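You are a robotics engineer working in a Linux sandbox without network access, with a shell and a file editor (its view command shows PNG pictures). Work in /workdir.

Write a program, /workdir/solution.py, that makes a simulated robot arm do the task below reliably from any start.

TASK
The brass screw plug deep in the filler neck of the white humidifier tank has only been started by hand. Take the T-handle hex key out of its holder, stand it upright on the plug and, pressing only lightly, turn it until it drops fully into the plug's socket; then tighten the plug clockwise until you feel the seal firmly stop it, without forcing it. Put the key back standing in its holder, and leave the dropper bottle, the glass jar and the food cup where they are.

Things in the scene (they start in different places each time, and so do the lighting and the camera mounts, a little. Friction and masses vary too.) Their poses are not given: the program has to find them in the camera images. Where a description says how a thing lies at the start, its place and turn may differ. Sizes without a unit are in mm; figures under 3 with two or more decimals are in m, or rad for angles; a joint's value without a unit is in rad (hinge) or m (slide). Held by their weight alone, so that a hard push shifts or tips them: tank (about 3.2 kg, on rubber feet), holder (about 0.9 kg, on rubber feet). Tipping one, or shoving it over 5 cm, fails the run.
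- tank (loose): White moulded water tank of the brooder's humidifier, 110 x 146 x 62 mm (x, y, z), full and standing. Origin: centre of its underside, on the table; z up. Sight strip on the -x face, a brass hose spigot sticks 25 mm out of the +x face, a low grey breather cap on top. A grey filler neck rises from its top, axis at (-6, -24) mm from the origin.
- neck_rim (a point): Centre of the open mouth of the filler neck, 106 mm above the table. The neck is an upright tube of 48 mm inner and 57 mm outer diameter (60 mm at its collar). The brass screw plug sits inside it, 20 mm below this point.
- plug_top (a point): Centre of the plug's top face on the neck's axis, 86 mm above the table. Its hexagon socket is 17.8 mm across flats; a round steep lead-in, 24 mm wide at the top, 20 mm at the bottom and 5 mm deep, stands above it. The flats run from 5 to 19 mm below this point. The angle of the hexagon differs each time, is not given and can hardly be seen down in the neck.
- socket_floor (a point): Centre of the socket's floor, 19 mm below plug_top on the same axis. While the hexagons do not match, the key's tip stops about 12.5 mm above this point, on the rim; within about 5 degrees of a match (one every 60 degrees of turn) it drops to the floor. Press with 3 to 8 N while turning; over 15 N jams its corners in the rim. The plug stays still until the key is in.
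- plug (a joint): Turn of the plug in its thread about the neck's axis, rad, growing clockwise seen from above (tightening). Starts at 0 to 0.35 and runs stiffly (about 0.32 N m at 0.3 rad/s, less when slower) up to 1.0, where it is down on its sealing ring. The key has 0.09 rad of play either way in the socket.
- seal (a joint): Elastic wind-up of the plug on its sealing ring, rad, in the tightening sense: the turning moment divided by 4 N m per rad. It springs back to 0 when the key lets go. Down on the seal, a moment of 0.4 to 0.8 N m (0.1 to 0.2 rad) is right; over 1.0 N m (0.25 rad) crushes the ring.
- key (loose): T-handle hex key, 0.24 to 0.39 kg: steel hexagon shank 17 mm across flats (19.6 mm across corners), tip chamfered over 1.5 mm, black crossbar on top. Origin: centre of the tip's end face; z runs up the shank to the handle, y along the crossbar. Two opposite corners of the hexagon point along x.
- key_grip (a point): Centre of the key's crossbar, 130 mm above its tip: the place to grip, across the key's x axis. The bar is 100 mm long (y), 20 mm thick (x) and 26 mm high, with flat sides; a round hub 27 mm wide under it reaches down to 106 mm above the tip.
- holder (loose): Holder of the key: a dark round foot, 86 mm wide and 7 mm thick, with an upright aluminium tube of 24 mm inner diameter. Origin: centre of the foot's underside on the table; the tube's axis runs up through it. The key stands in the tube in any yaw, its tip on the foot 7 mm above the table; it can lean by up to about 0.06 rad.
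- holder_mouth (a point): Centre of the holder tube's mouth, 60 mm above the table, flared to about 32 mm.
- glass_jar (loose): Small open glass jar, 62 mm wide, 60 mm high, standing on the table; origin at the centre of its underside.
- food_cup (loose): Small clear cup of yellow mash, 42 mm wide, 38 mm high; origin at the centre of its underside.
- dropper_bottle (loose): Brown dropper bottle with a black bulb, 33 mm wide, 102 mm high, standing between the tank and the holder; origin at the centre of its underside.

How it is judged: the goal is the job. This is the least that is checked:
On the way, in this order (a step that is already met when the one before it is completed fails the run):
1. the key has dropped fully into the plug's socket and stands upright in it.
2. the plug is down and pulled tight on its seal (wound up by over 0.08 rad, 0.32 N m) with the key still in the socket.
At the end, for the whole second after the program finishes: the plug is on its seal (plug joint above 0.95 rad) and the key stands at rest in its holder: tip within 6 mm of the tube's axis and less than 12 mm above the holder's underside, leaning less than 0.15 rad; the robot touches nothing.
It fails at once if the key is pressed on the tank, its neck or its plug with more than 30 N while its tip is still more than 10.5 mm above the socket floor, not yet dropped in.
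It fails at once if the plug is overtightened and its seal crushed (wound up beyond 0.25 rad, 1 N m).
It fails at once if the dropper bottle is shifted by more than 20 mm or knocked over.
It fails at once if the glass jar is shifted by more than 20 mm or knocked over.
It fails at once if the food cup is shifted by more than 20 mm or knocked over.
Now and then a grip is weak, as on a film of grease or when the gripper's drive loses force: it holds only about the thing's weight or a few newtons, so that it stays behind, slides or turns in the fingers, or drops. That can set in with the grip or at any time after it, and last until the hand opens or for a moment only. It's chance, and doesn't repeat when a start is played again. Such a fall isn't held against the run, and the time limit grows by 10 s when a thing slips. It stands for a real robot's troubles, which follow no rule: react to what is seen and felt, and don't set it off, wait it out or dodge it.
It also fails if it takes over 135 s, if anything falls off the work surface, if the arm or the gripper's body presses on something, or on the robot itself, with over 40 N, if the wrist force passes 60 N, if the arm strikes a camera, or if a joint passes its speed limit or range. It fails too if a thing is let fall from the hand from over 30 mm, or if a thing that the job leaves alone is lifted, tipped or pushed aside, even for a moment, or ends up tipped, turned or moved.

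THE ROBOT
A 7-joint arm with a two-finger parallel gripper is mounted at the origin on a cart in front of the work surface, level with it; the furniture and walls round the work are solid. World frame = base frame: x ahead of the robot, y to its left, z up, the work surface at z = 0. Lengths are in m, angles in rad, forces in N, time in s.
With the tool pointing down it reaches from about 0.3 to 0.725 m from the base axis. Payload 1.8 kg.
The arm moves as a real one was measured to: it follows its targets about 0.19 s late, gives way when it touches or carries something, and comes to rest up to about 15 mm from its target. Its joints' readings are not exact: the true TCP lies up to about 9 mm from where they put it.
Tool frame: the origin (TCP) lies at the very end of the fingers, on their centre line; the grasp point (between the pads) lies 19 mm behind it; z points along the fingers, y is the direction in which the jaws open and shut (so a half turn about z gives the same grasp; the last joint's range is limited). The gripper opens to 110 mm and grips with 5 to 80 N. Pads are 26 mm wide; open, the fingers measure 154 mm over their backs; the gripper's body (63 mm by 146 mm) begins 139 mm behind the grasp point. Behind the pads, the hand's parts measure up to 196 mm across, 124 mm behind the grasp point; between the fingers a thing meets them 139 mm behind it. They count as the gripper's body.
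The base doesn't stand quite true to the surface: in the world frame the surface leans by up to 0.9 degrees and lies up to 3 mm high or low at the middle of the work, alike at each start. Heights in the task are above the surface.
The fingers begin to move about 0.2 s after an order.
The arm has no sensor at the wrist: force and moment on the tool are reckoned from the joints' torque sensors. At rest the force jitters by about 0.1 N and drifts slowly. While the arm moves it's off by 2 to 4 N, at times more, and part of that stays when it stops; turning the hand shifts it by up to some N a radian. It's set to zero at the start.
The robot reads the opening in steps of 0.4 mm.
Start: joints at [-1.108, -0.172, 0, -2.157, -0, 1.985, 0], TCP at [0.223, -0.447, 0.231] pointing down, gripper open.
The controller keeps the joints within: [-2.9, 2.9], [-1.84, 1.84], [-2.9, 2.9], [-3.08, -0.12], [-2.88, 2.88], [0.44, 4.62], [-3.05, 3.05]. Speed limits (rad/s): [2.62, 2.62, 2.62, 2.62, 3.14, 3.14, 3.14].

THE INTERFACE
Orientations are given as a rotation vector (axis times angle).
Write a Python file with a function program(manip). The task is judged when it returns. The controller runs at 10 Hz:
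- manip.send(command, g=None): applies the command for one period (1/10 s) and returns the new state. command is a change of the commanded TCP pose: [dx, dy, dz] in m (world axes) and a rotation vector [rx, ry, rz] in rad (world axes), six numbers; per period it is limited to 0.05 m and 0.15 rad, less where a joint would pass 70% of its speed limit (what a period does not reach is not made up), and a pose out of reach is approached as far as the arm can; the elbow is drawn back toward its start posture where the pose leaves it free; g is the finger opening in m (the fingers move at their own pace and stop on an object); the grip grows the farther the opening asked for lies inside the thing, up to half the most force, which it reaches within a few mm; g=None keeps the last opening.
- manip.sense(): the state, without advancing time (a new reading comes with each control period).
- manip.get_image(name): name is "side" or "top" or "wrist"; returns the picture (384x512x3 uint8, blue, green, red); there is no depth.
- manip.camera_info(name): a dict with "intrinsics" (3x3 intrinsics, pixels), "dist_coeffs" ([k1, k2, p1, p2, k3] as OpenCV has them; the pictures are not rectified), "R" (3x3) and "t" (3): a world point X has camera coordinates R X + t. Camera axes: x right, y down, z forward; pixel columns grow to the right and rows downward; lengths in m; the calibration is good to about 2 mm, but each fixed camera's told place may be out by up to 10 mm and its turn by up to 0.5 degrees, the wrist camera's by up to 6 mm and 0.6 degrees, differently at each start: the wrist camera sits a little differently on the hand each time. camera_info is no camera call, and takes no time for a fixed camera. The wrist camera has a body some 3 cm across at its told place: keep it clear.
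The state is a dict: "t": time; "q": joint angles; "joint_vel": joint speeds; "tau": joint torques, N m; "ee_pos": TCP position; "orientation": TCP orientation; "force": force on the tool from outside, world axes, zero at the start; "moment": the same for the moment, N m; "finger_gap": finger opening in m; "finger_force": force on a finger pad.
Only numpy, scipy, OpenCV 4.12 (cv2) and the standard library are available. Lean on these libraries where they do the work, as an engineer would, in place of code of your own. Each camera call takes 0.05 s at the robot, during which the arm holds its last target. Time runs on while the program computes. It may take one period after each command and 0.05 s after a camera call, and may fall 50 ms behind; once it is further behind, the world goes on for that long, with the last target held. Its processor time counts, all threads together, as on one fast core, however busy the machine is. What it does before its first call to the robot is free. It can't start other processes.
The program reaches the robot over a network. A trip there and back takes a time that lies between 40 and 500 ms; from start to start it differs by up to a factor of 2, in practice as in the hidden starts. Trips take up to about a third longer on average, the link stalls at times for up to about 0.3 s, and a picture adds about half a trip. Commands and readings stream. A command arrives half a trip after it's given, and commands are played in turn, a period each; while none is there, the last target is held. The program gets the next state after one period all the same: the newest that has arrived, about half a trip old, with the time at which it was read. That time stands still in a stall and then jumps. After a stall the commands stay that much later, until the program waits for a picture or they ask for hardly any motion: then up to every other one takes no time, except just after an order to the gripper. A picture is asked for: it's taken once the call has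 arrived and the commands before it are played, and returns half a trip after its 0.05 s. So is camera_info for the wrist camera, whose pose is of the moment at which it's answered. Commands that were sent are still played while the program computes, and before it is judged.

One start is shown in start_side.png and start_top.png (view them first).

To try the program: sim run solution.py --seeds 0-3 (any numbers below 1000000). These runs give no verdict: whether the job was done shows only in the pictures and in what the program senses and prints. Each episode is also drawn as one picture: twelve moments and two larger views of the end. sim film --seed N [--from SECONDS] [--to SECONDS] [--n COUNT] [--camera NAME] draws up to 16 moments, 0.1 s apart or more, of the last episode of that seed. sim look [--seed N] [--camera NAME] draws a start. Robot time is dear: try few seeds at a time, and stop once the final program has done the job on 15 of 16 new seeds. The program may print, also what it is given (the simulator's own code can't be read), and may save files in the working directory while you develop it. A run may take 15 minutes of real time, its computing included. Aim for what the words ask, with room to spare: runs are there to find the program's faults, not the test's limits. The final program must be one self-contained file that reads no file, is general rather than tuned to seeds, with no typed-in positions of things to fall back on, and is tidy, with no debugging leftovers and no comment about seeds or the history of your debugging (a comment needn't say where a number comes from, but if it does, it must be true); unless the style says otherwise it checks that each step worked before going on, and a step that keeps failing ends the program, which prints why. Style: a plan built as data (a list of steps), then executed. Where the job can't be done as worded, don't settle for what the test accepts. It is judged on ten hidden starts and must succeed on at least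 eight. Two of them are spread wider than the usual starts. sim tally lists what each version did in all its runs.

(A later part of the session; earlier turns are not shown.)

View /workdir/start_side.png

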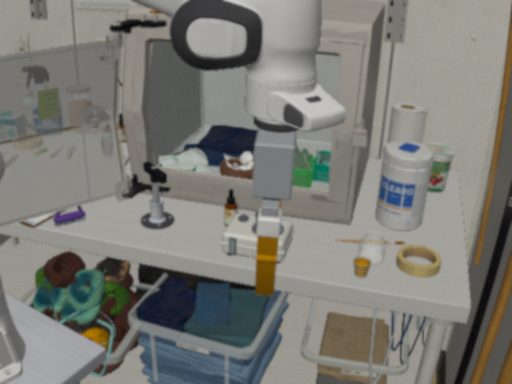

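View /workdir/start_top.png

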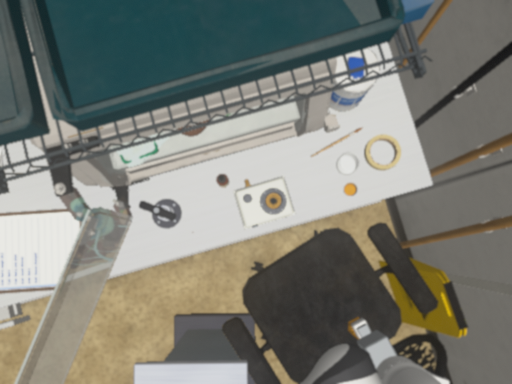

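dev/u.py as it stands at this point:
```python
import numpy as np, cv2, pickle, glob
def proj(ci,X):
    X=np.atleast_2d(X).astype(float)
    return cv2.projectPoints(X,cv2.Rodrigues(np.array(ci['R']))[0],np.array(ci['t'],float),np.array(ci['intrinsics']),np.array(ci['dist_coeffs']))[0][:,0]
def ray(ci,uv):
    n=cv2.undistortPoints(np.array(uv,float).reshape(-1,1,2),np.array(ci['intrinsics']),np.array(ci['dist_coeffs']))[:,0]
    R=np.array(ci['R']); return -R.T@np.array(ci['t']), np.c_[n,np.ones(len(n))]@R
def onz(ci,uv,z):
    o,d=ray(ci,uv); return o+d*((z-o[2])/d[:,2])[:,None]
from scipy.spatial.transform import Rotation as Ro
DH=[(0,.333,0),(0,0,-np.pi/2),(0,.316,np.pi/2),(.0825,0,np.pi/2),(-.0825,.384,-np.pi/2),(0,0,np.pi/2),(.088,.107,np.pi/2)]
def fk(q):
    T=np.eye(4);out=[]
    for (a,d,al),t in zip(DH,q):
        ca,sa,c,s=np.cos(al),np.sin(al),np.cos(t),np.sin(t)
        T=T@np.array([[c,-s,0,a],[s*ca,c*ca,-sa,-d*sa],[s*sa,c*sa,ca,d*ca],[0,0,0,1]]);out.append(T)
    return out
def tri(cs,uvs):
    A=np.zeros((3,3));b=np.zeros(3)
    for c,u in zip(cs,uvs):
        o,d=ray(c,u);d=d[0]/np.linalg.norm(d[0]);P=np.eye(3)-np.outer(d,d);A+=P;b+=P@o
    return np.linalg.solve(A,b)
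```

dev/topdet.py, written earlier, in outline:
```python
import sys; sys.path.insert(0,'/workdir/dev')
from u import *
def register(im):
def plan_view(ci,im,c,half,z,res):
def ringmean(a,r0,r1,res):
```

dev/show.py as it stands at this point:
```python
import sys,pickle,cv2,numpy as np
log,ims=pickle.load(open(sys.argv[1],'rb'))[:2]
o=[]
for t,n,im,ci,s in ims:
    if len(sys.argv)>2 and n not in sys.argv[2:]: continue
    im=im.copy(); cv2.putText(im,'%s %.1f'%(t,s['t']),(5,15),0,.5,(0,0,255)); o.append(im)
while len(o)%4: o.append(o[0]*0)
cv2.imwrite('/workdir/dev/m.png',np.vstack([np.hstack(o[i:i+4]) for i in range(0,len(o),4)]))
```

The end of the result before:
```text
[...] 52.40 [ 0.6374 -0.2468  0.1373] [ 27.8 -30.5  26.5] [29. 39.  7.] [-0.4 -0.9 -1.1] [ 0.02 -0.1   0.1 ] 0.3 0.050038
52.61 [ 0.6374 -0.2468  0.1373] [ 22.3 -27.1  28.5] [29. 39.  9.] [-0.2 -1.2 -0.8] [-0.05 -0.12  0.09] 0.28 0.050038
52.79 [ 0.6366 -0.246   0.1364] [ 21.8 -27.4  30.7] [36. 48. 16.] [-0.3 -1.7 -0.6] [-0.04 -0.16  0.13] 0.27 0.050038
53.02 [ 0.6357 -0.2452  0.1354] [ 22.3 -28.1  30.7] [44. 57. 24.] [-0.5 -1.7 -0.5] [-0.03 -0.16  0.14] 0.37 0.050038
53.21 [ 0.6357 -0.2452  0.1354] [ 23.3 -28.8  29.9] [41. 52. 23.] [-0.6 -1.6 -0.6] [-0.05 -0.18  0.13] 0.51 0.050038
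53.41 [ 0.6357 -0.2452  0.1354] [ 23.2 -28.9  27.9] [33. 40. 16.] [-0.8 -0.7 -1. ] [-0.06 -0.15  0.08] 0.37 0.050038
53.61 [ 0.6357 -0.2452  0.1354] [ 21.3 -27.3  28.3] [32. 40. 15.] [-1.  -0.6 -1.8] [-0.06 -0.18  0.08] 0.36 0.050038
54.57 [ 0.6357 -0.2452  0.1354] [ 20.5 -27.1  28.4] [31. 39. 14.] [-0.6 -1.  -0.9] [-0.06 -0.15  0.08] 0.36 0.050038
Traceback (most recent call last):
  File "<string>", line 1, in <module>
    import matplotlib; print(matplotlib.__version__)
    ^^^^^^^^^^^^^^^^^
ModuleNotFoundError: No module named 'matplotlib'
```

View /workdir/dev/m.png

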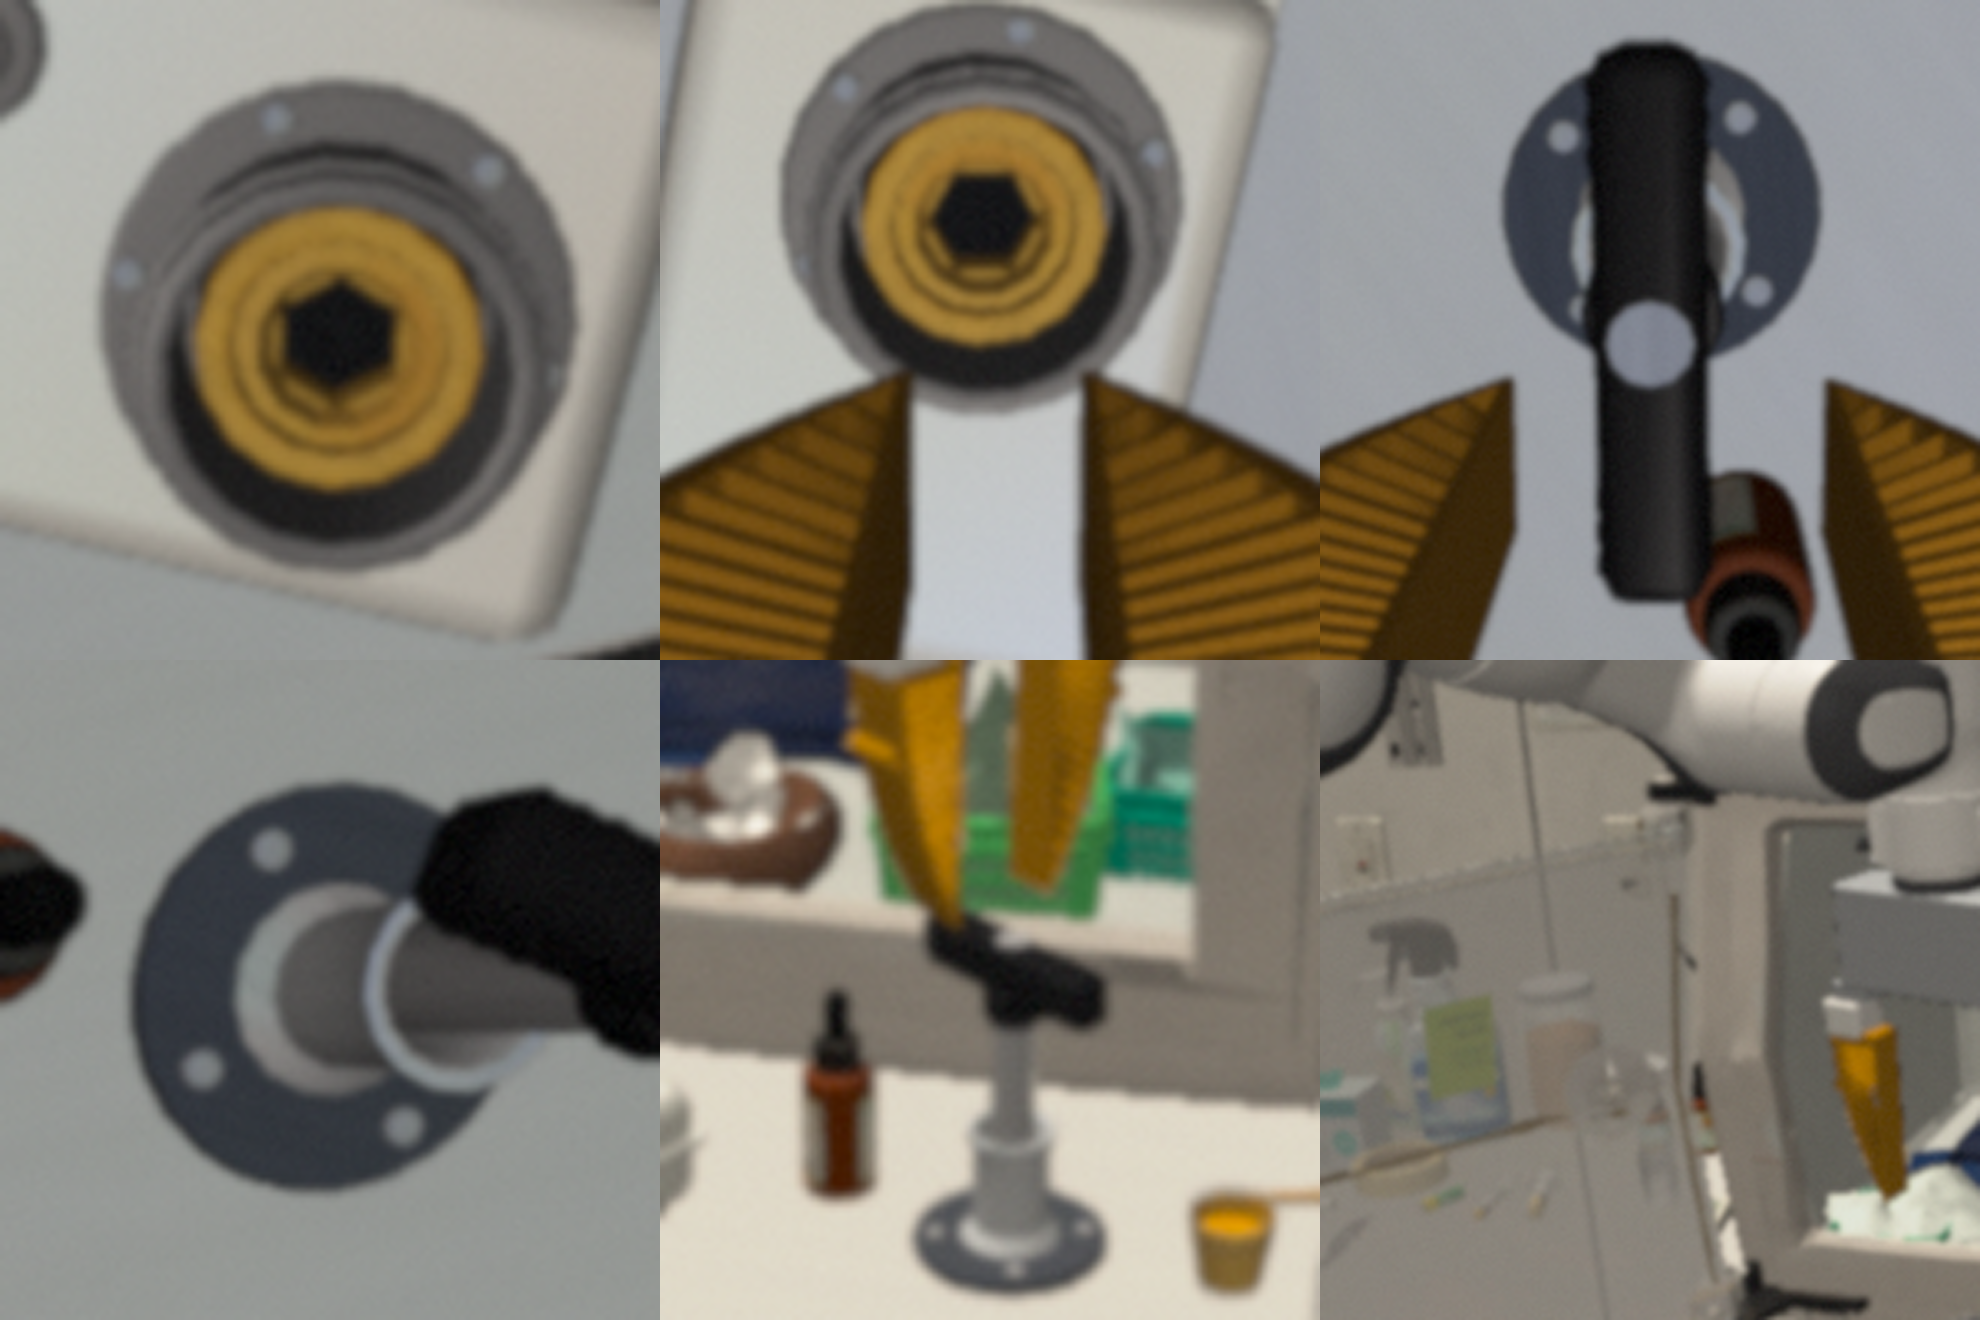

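```bash
cd /workdir; cat > dev/a2.py <<'E'
import sys; sys.path.insert(0,'/workdir/dev')
from u import *
from scipy.optimize import least_squares
from scipy.ndimage import map_coordinates as mc
np.set_printoptions(precision=4,suppress=True,linewidth=200)
log,ims=pickle.load(open('/workdir/dev/p1.pkl','rb'))
D={t:(im.astype(float),ci,s) for t,n,im,ci,s in ims if n=='wrist'}
def ell(ch,c,r,sg,w=3,amask=None):
    for it in range(3):
        a=np.linspace(0,2*np.pi,90,endpoint=False); t=np.linspace(-w,w,25); d=np.c_[np.cos(a),np.sin(a)]
        P=c+d[:,None]*(r+t)[None,:,None]; v=mc(ch,[P[...,1],P[...,0]],order=3)*sg
        g=np.clip(np.diff(v,axis=1),0,None)**2; e=(g*(t[1:]+t[:-1])/2).sum(1)/(g.sum(1)+1e-9); con=v[:,-1]-v[:,0]
        pts=c+d*(r+e)[:,None]; pts=pts[con>.5*np.percentile(con,70)]
        x=least_squares(lambda x:np.hypot(*(pts-x[:2]).T)-x[2],[*c,r],loss='cauchy',f_scale=.3).x; c,r=x[:2],x[2]
    return pts,x
obs={}
for t,c in (('n0',(259,187)),('n-0.8',(254,180)),('n-1.6',(249,177)),('closed',(249,177))):
    im=D[t][0]; pts,x=ell(im[...,2]-im[...,0],np.array(c,float),24,-1); obs[t]=pts; print(t,x,np.std(np.hypot(*(pts-x[:2]).T)))
s=D['n0'][2]; ci=D['n0'][1]; R=Ro.from_rotvec(s['orientation']).as_matrix(); mp=R.T@(-np.array(ci['R']).T@ci['t']-s['ee_pos']); mR=R.T@np.array(ci['R']).T
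def cam(s,dp):
    R=Ro.from_rotvec(s['orientation']).as_matrix(); Rc=(R@mR).T; return dict(ci,R=Rc,t=-Rc@(s['ee_pos']+R@(mp+dp)))
def res(x):
    return np.concatenate([np.hypot(*(onz(cam(D[t][2],np.r_[x[3:5],0]),p,.086)[:,:2]-x[:2]).T)-x[2] for t,p in obs.items()])*1e3
r=least_squares(res,[.574,-.078,.021,0,0],loss='cauchy',f_scale=.3); print(r.x,np.median(abs(r.fun)))
dp=np.r_[r.x[3:5],0]
# finger corners
for t in ('n-1.6','closed','half','k0','k1','shelf2'):
    im,_,s=D[t]; B=im[...,0]; c0=dict(ci,R=mR.T,t=-mR.T@(mp+dp)); out=[]
    for sg in (-1,1):
        u0,v0=proj(c0,[.012,sg*s['finger_gap']/2,0])[0]; u0=int(round(u0)); v0=210
        rows=np.arange(216,240); seg=B[rows][:,u0-7:u0+8]; hi=seg[:,-2:] if sg<0 else seg[:,:2]; lo=seg[:,:2] if sg<0 else seg[:,-2:]
        al=((seg-lo.mean())/(hi.mean(1)[:,None]-lo.mean())).sum(1); e=u0+7.5-al if sg<0 else u0-7.5+al
        l1=np.polyfit(rows,e,1)
        cols=u0+sg*np.arange(6,24); e2=[]
        for cc in cols:
            vv=int(210+.48*abs(cc-u0)); seg=B[vv-6:vv+7,cc]; e2.append(vv-6.5+((seg-seg[-2:].mean())/(seg[:2].mean()-seg[-2:].mean())).sum())
        l2=np.polyfit(cols,e2,1); v=(l2[0]*l1[1]+l2[1])/(1-l2[0]*l1[0]); out.append((np.polyval(l1,v),v,l1[0],l2[0]))
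    out=np.array(out); print(t,s['finger_gap'],out.ravel(),onz(c0,out[:,:2],0)[:,:2].ravel())
for t,c,r,c2,r2 in (('k0',(247,149),39,(243,179),10.5),('k1',(249,161),43,(246,199),12)):
    im=D[t][0].mean(2); c_=cam(D[t][2],dp)
    pts,x=ell(im,np.array(c,float),r,1); P=onz(c_,pts,.007)[:,:2]; f=least_squares(lambda x:np.hypot(*(P-x[:2]).T)-x[2],[*P.mean(0),.043],loss='cauchy',f_scale=.0003).x
    pts,x=ell(im,np.array(c2,float),r2,-1); P=onz(c_,pts,.150)[:,:2]; g=least_squares(lambda x:np.hypot(*(P-x[:2]).T)-x[2],[*P.mean(0),.008],loss='cauchy',f_scale=.0003).x
    print(t,f,g)
from topdet import plan_view
o=[]
for t,c,z in (('n0',r if 0 else (.574,-.078),.08),('n-1.6',(.574,-.078),.08),('k1',g[:2],.145)):
    v,_,_=plan_view(cam(D[t][2],dp),D[t][0].astype(np.uint8),c,.06,z,.0002); o.append(np.clip(255*(v/255)**.6,0,255))
cv2.imwrite('/workdir/dev/m.png',np.hstack(o))
E
python3 dev/a2.py
```

View /workdir/dev/m.png

```text
n0 [258.987  187.3355  23.8069] 0.2965592221570063
n-0.8 [254.7264 180.8973  23.9922] 0.3559904209030203
n-1.6 [248.3458 178.6087  24.0776] 0.2744434977482301
closed [248.2106 178.6393  24.1045] 0.27047609884378787
[ 0.5738 -0.0897  0.0212  0.0046 -0.0017] 0.13039446301534724
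n-1.6 0.11032 [156.7944 205.6947   0.0518  -0.5396 344.3526 208.2158  -0.0321   0.2918] [ 0.0143 -0.0556  0.0128  0.0544]
closed 0.020094 [233.5459 207.4617   0.0131  -0.3986 267.6707 207.1479  -0.007    0.4162] [ 0.0133 -0.0106  0.0135  0.0094]
half 0.050038 [208.751  206.787    0.0175  -0.4097 294.9712 207.9111  -0.0821   0.3948] [ 0.0137 -0.0251  0.013   0.0253]
k0 0.050038 [208.0969 206.9767   0.0247  -0.4204 293.3609 207.2351  -0.0192   0.3969] [ 0.0136 -0.0255  0.0134  0.0244]
k1 0.050038 [208.2054 206.9664   0.0204  -0.416  293.4099 207.2819  -0.0224   0.3935] [ 0.0136 -0.0254  0.0134  0.0244]
shelf2 0.11032 [157.5964 212.15     0.047    0.1574 344.9557 206.8134  -0.0561   0.4105] [ 0.0104 -0.0553  0.0136  0.0547]
k0 [ 0.6535 -0.2913  0.0422] [ 0.6542 -0.2888  0.0075]
k1 [ 0.6538 -0.2904  0.0423] [ 0.6544 -0.2881  0.0075]
[ WARN:0@1.208] global loadsave.cpp:1063 imwrite_ Unsupported depth image for selected encoder is fallbacked to CV_8U.
```

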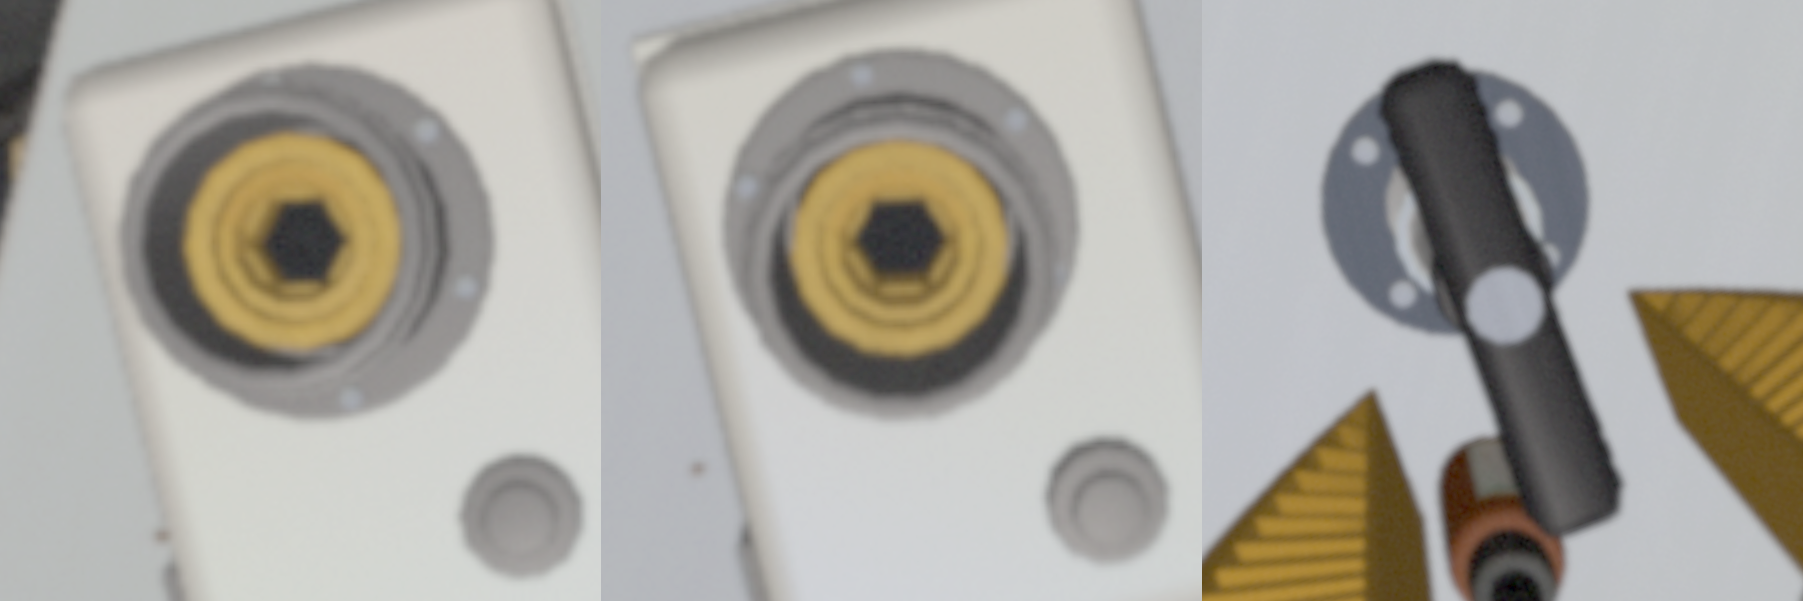

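```bash
cd /workdir; cat dev/base.txt > dev/probe2.py; cat >> dev/probe2.py <<'E'
DH=[(0,.333,0),(0,0,-np.pi/2),(0,.316,np.pi/2),(.0825,0,np.pi/2),(-.0825,.384,-np.pi/2),(0,0,np.pi/2),(.088,.3483,np.pi/2)]
def jac(q):
    T=np.eye(4);F=[]
    for (a,d,al),t in zip(DH,q):
        ca,sa,c,s=np.cos(al),np.sin(al),np.cos(t),np.sin(t)
        T=T@np.array([[c,-s,0,a],[s*ca,c*ca,-sa,-d*sa],[s*sa,c*sa,ca,d*ca],[0,0,0,1]]);F.append(T)
    return np.array([np.r_[np.cross(f[:3,2],T[:3,3]-f[:3,3]),f[:3,2]] for f in F]).T
def dither(a,amps,pat):
    p,R=a.p,a.R; d=jac(a.s['q'])@pat
    for k in amps: a.step(p+k*d[:3],Ro.from_rotvec(k*d[3:])*R)
    a.step(p,R)
def program(m):
    a=A(m)
    try:
        a.tag='go'
        a.move([.50,-.02,.30],down(1.0),v=.3,w=.9); a.wait(6); a.snap('d1')
        a.move([.42,.03,.33],Ro.from_euler('z',1.0)*Ro.from_euler('y',-.9)*down(0),w=.5); a.wait(6); a.snap('d2')
        a.move([.42,-.05,.45],Ro.from_euler('z',1.0)*Ro.from_euler('y',-1.)*down(0),w=.5,v=.15); a.wait(6); a.snap('d3')
        a.save('p2.pkl')
        a.move([.50,-.1,.3],down(0),w=.5,v=.15)
        n=np.array([.574,-.089,.2]); R=down(-1.2)
        pat=np.array([.008,.006,0,.008,.015,.015,.02])
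        a.move(n,R,g=None) if 0 else a.move(n,R); a.tag='rest0'; a.wait(10,g=.04); a.snap('n0')
        a.tag='dith5'; dither(a,[(-1)**i for i in range(14)],pat); a.tag='rest1'; a.wait(8)
        a.tag='mv'; a.move(n+[-.03,-.04,.03]); a.move(n); a.tag='rest2'; a.wait(8)
        a.tag='dith2.5'; dither(a,[(-1)**(i//2)*(1.3-i*.07) for i in range(14)],pat); a.tag='rest3'; a.wait(8)
        a.tag='slow'
        for d in ([0,.015,0],[0,-.015,0],[.015,0,0],[-.015,0,0],[0,0,.015],[0,0,-.015]): a.move(n+d,v=.02)
        a.wait(5)
        a.tag='key'
        h=np.array([.6544,-.288,.19]); R=down(np.radians(69-180))
        a.goto(h,R,k=1); a.snap('k0')
        a.wait(8,g=0); a.snap('k0c')
        a.tag='touch'; f0=a.s['force'][2]
        for i in range(100):
            a.step(a.p-[0,0,.001])
            if a.s['force'][2]-f0>8: break
        a.tag='hold'; a.wait(10); a.snap('touch','wrist','side')
        a.tag='up'; a.move(a.p+[0,0,.03],v=.02); a.wait(5)
    finally: a.save('p2.pkl')
E
python3 -c "
import pickle,numpy as np
log,ims=pickle.load(open('dev/p1.pkl','rb'))
for l in log[::20]: print(l['q'].round(2))"; sed -i 's/a.move(\[.50,-.02,.30\],down(1.0),v=.3,w=.9)/a.move([.48,-.07,.30],down(1.0),v=.3,w=.9)/; s/a.move(\[.42,.03,.33\]/a.move([.42,.05,.33]/; s/a.move(\[.42,-.05,.45\]/a.move([.42,.03,.45]/' dev/probe2.py; sim run dev/probe2.py --seeds 2; python3 dev/show.py dev/p2.pkl
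```

View /workdir/dev/m.png

```text
[-1.11 -0.17 -0.   -2.16  0.    1.99  0.  ]
[-0.93 -0.21  0.13 -2.02  0.01  1.82 -0.01]
[-0.73 -0.45  0.06 -2.11  0.15  1.99 -0.17]
[ 0.47 -1.28 -0.77 -2.94  0.3   3.68 -1.01]
[ 0.7  -1.61 -0.95 -3.06  0.37  3.81 -1.44]
[ 0.27 -1.47 -0.84 -3.02  0.79  3.07 -1.68]
[-0.02 -0.98 -0.59 -2.85  0.74  2.63 -1.48]
[-0.38 -0.14  0.04 -1.89  0.03  1.82 -0.38]
[-0.26  0.14  0.1  -1.78 -0.03  1.91 -0.17]
[-0.19  0.09  0.06 -1.93 -0.02  2.02 -0.12]
[-0.17  0.1   0.01 -1.85 -0.02  1.97  0.38]
[-0.13  0.14 -0.   -1.86 -0.02  1.96  0.67]
[-0.13  0.12 -0.02 -1.85 -0.02  1.96  0.99]
[-0.13  0.16 -0.03 -1.78 -0.    1.91  1.43]
[-0.13  0.12 -0.01 -1.88  0.    1.97  1.46]
[-0.13  0.12 -0.01 -1.88  0.    1.97  1.46]
[-0.34  0.58 -0.09 -1.14  0.03  1.7   1.47]
[-0.37  0.57 -0.04 -1.22  0.04  1.77  1.53]
[-0.39  0.62 -0.03 -1.14  0.02  1.74  1.53]
[-0.39  0.58 -0.01 -1.3   0.01  1.85  1.52]
seed 2: ran (59.79 s)
  peaks (forces smoothed over 0.04 s; joint_speed as a share of its limit): {'wrist_N': 10.42, 'joint_speed': 0.23}
seed 2 drawn, picture: /workdir/pics/film_3_2.png
1 run
```

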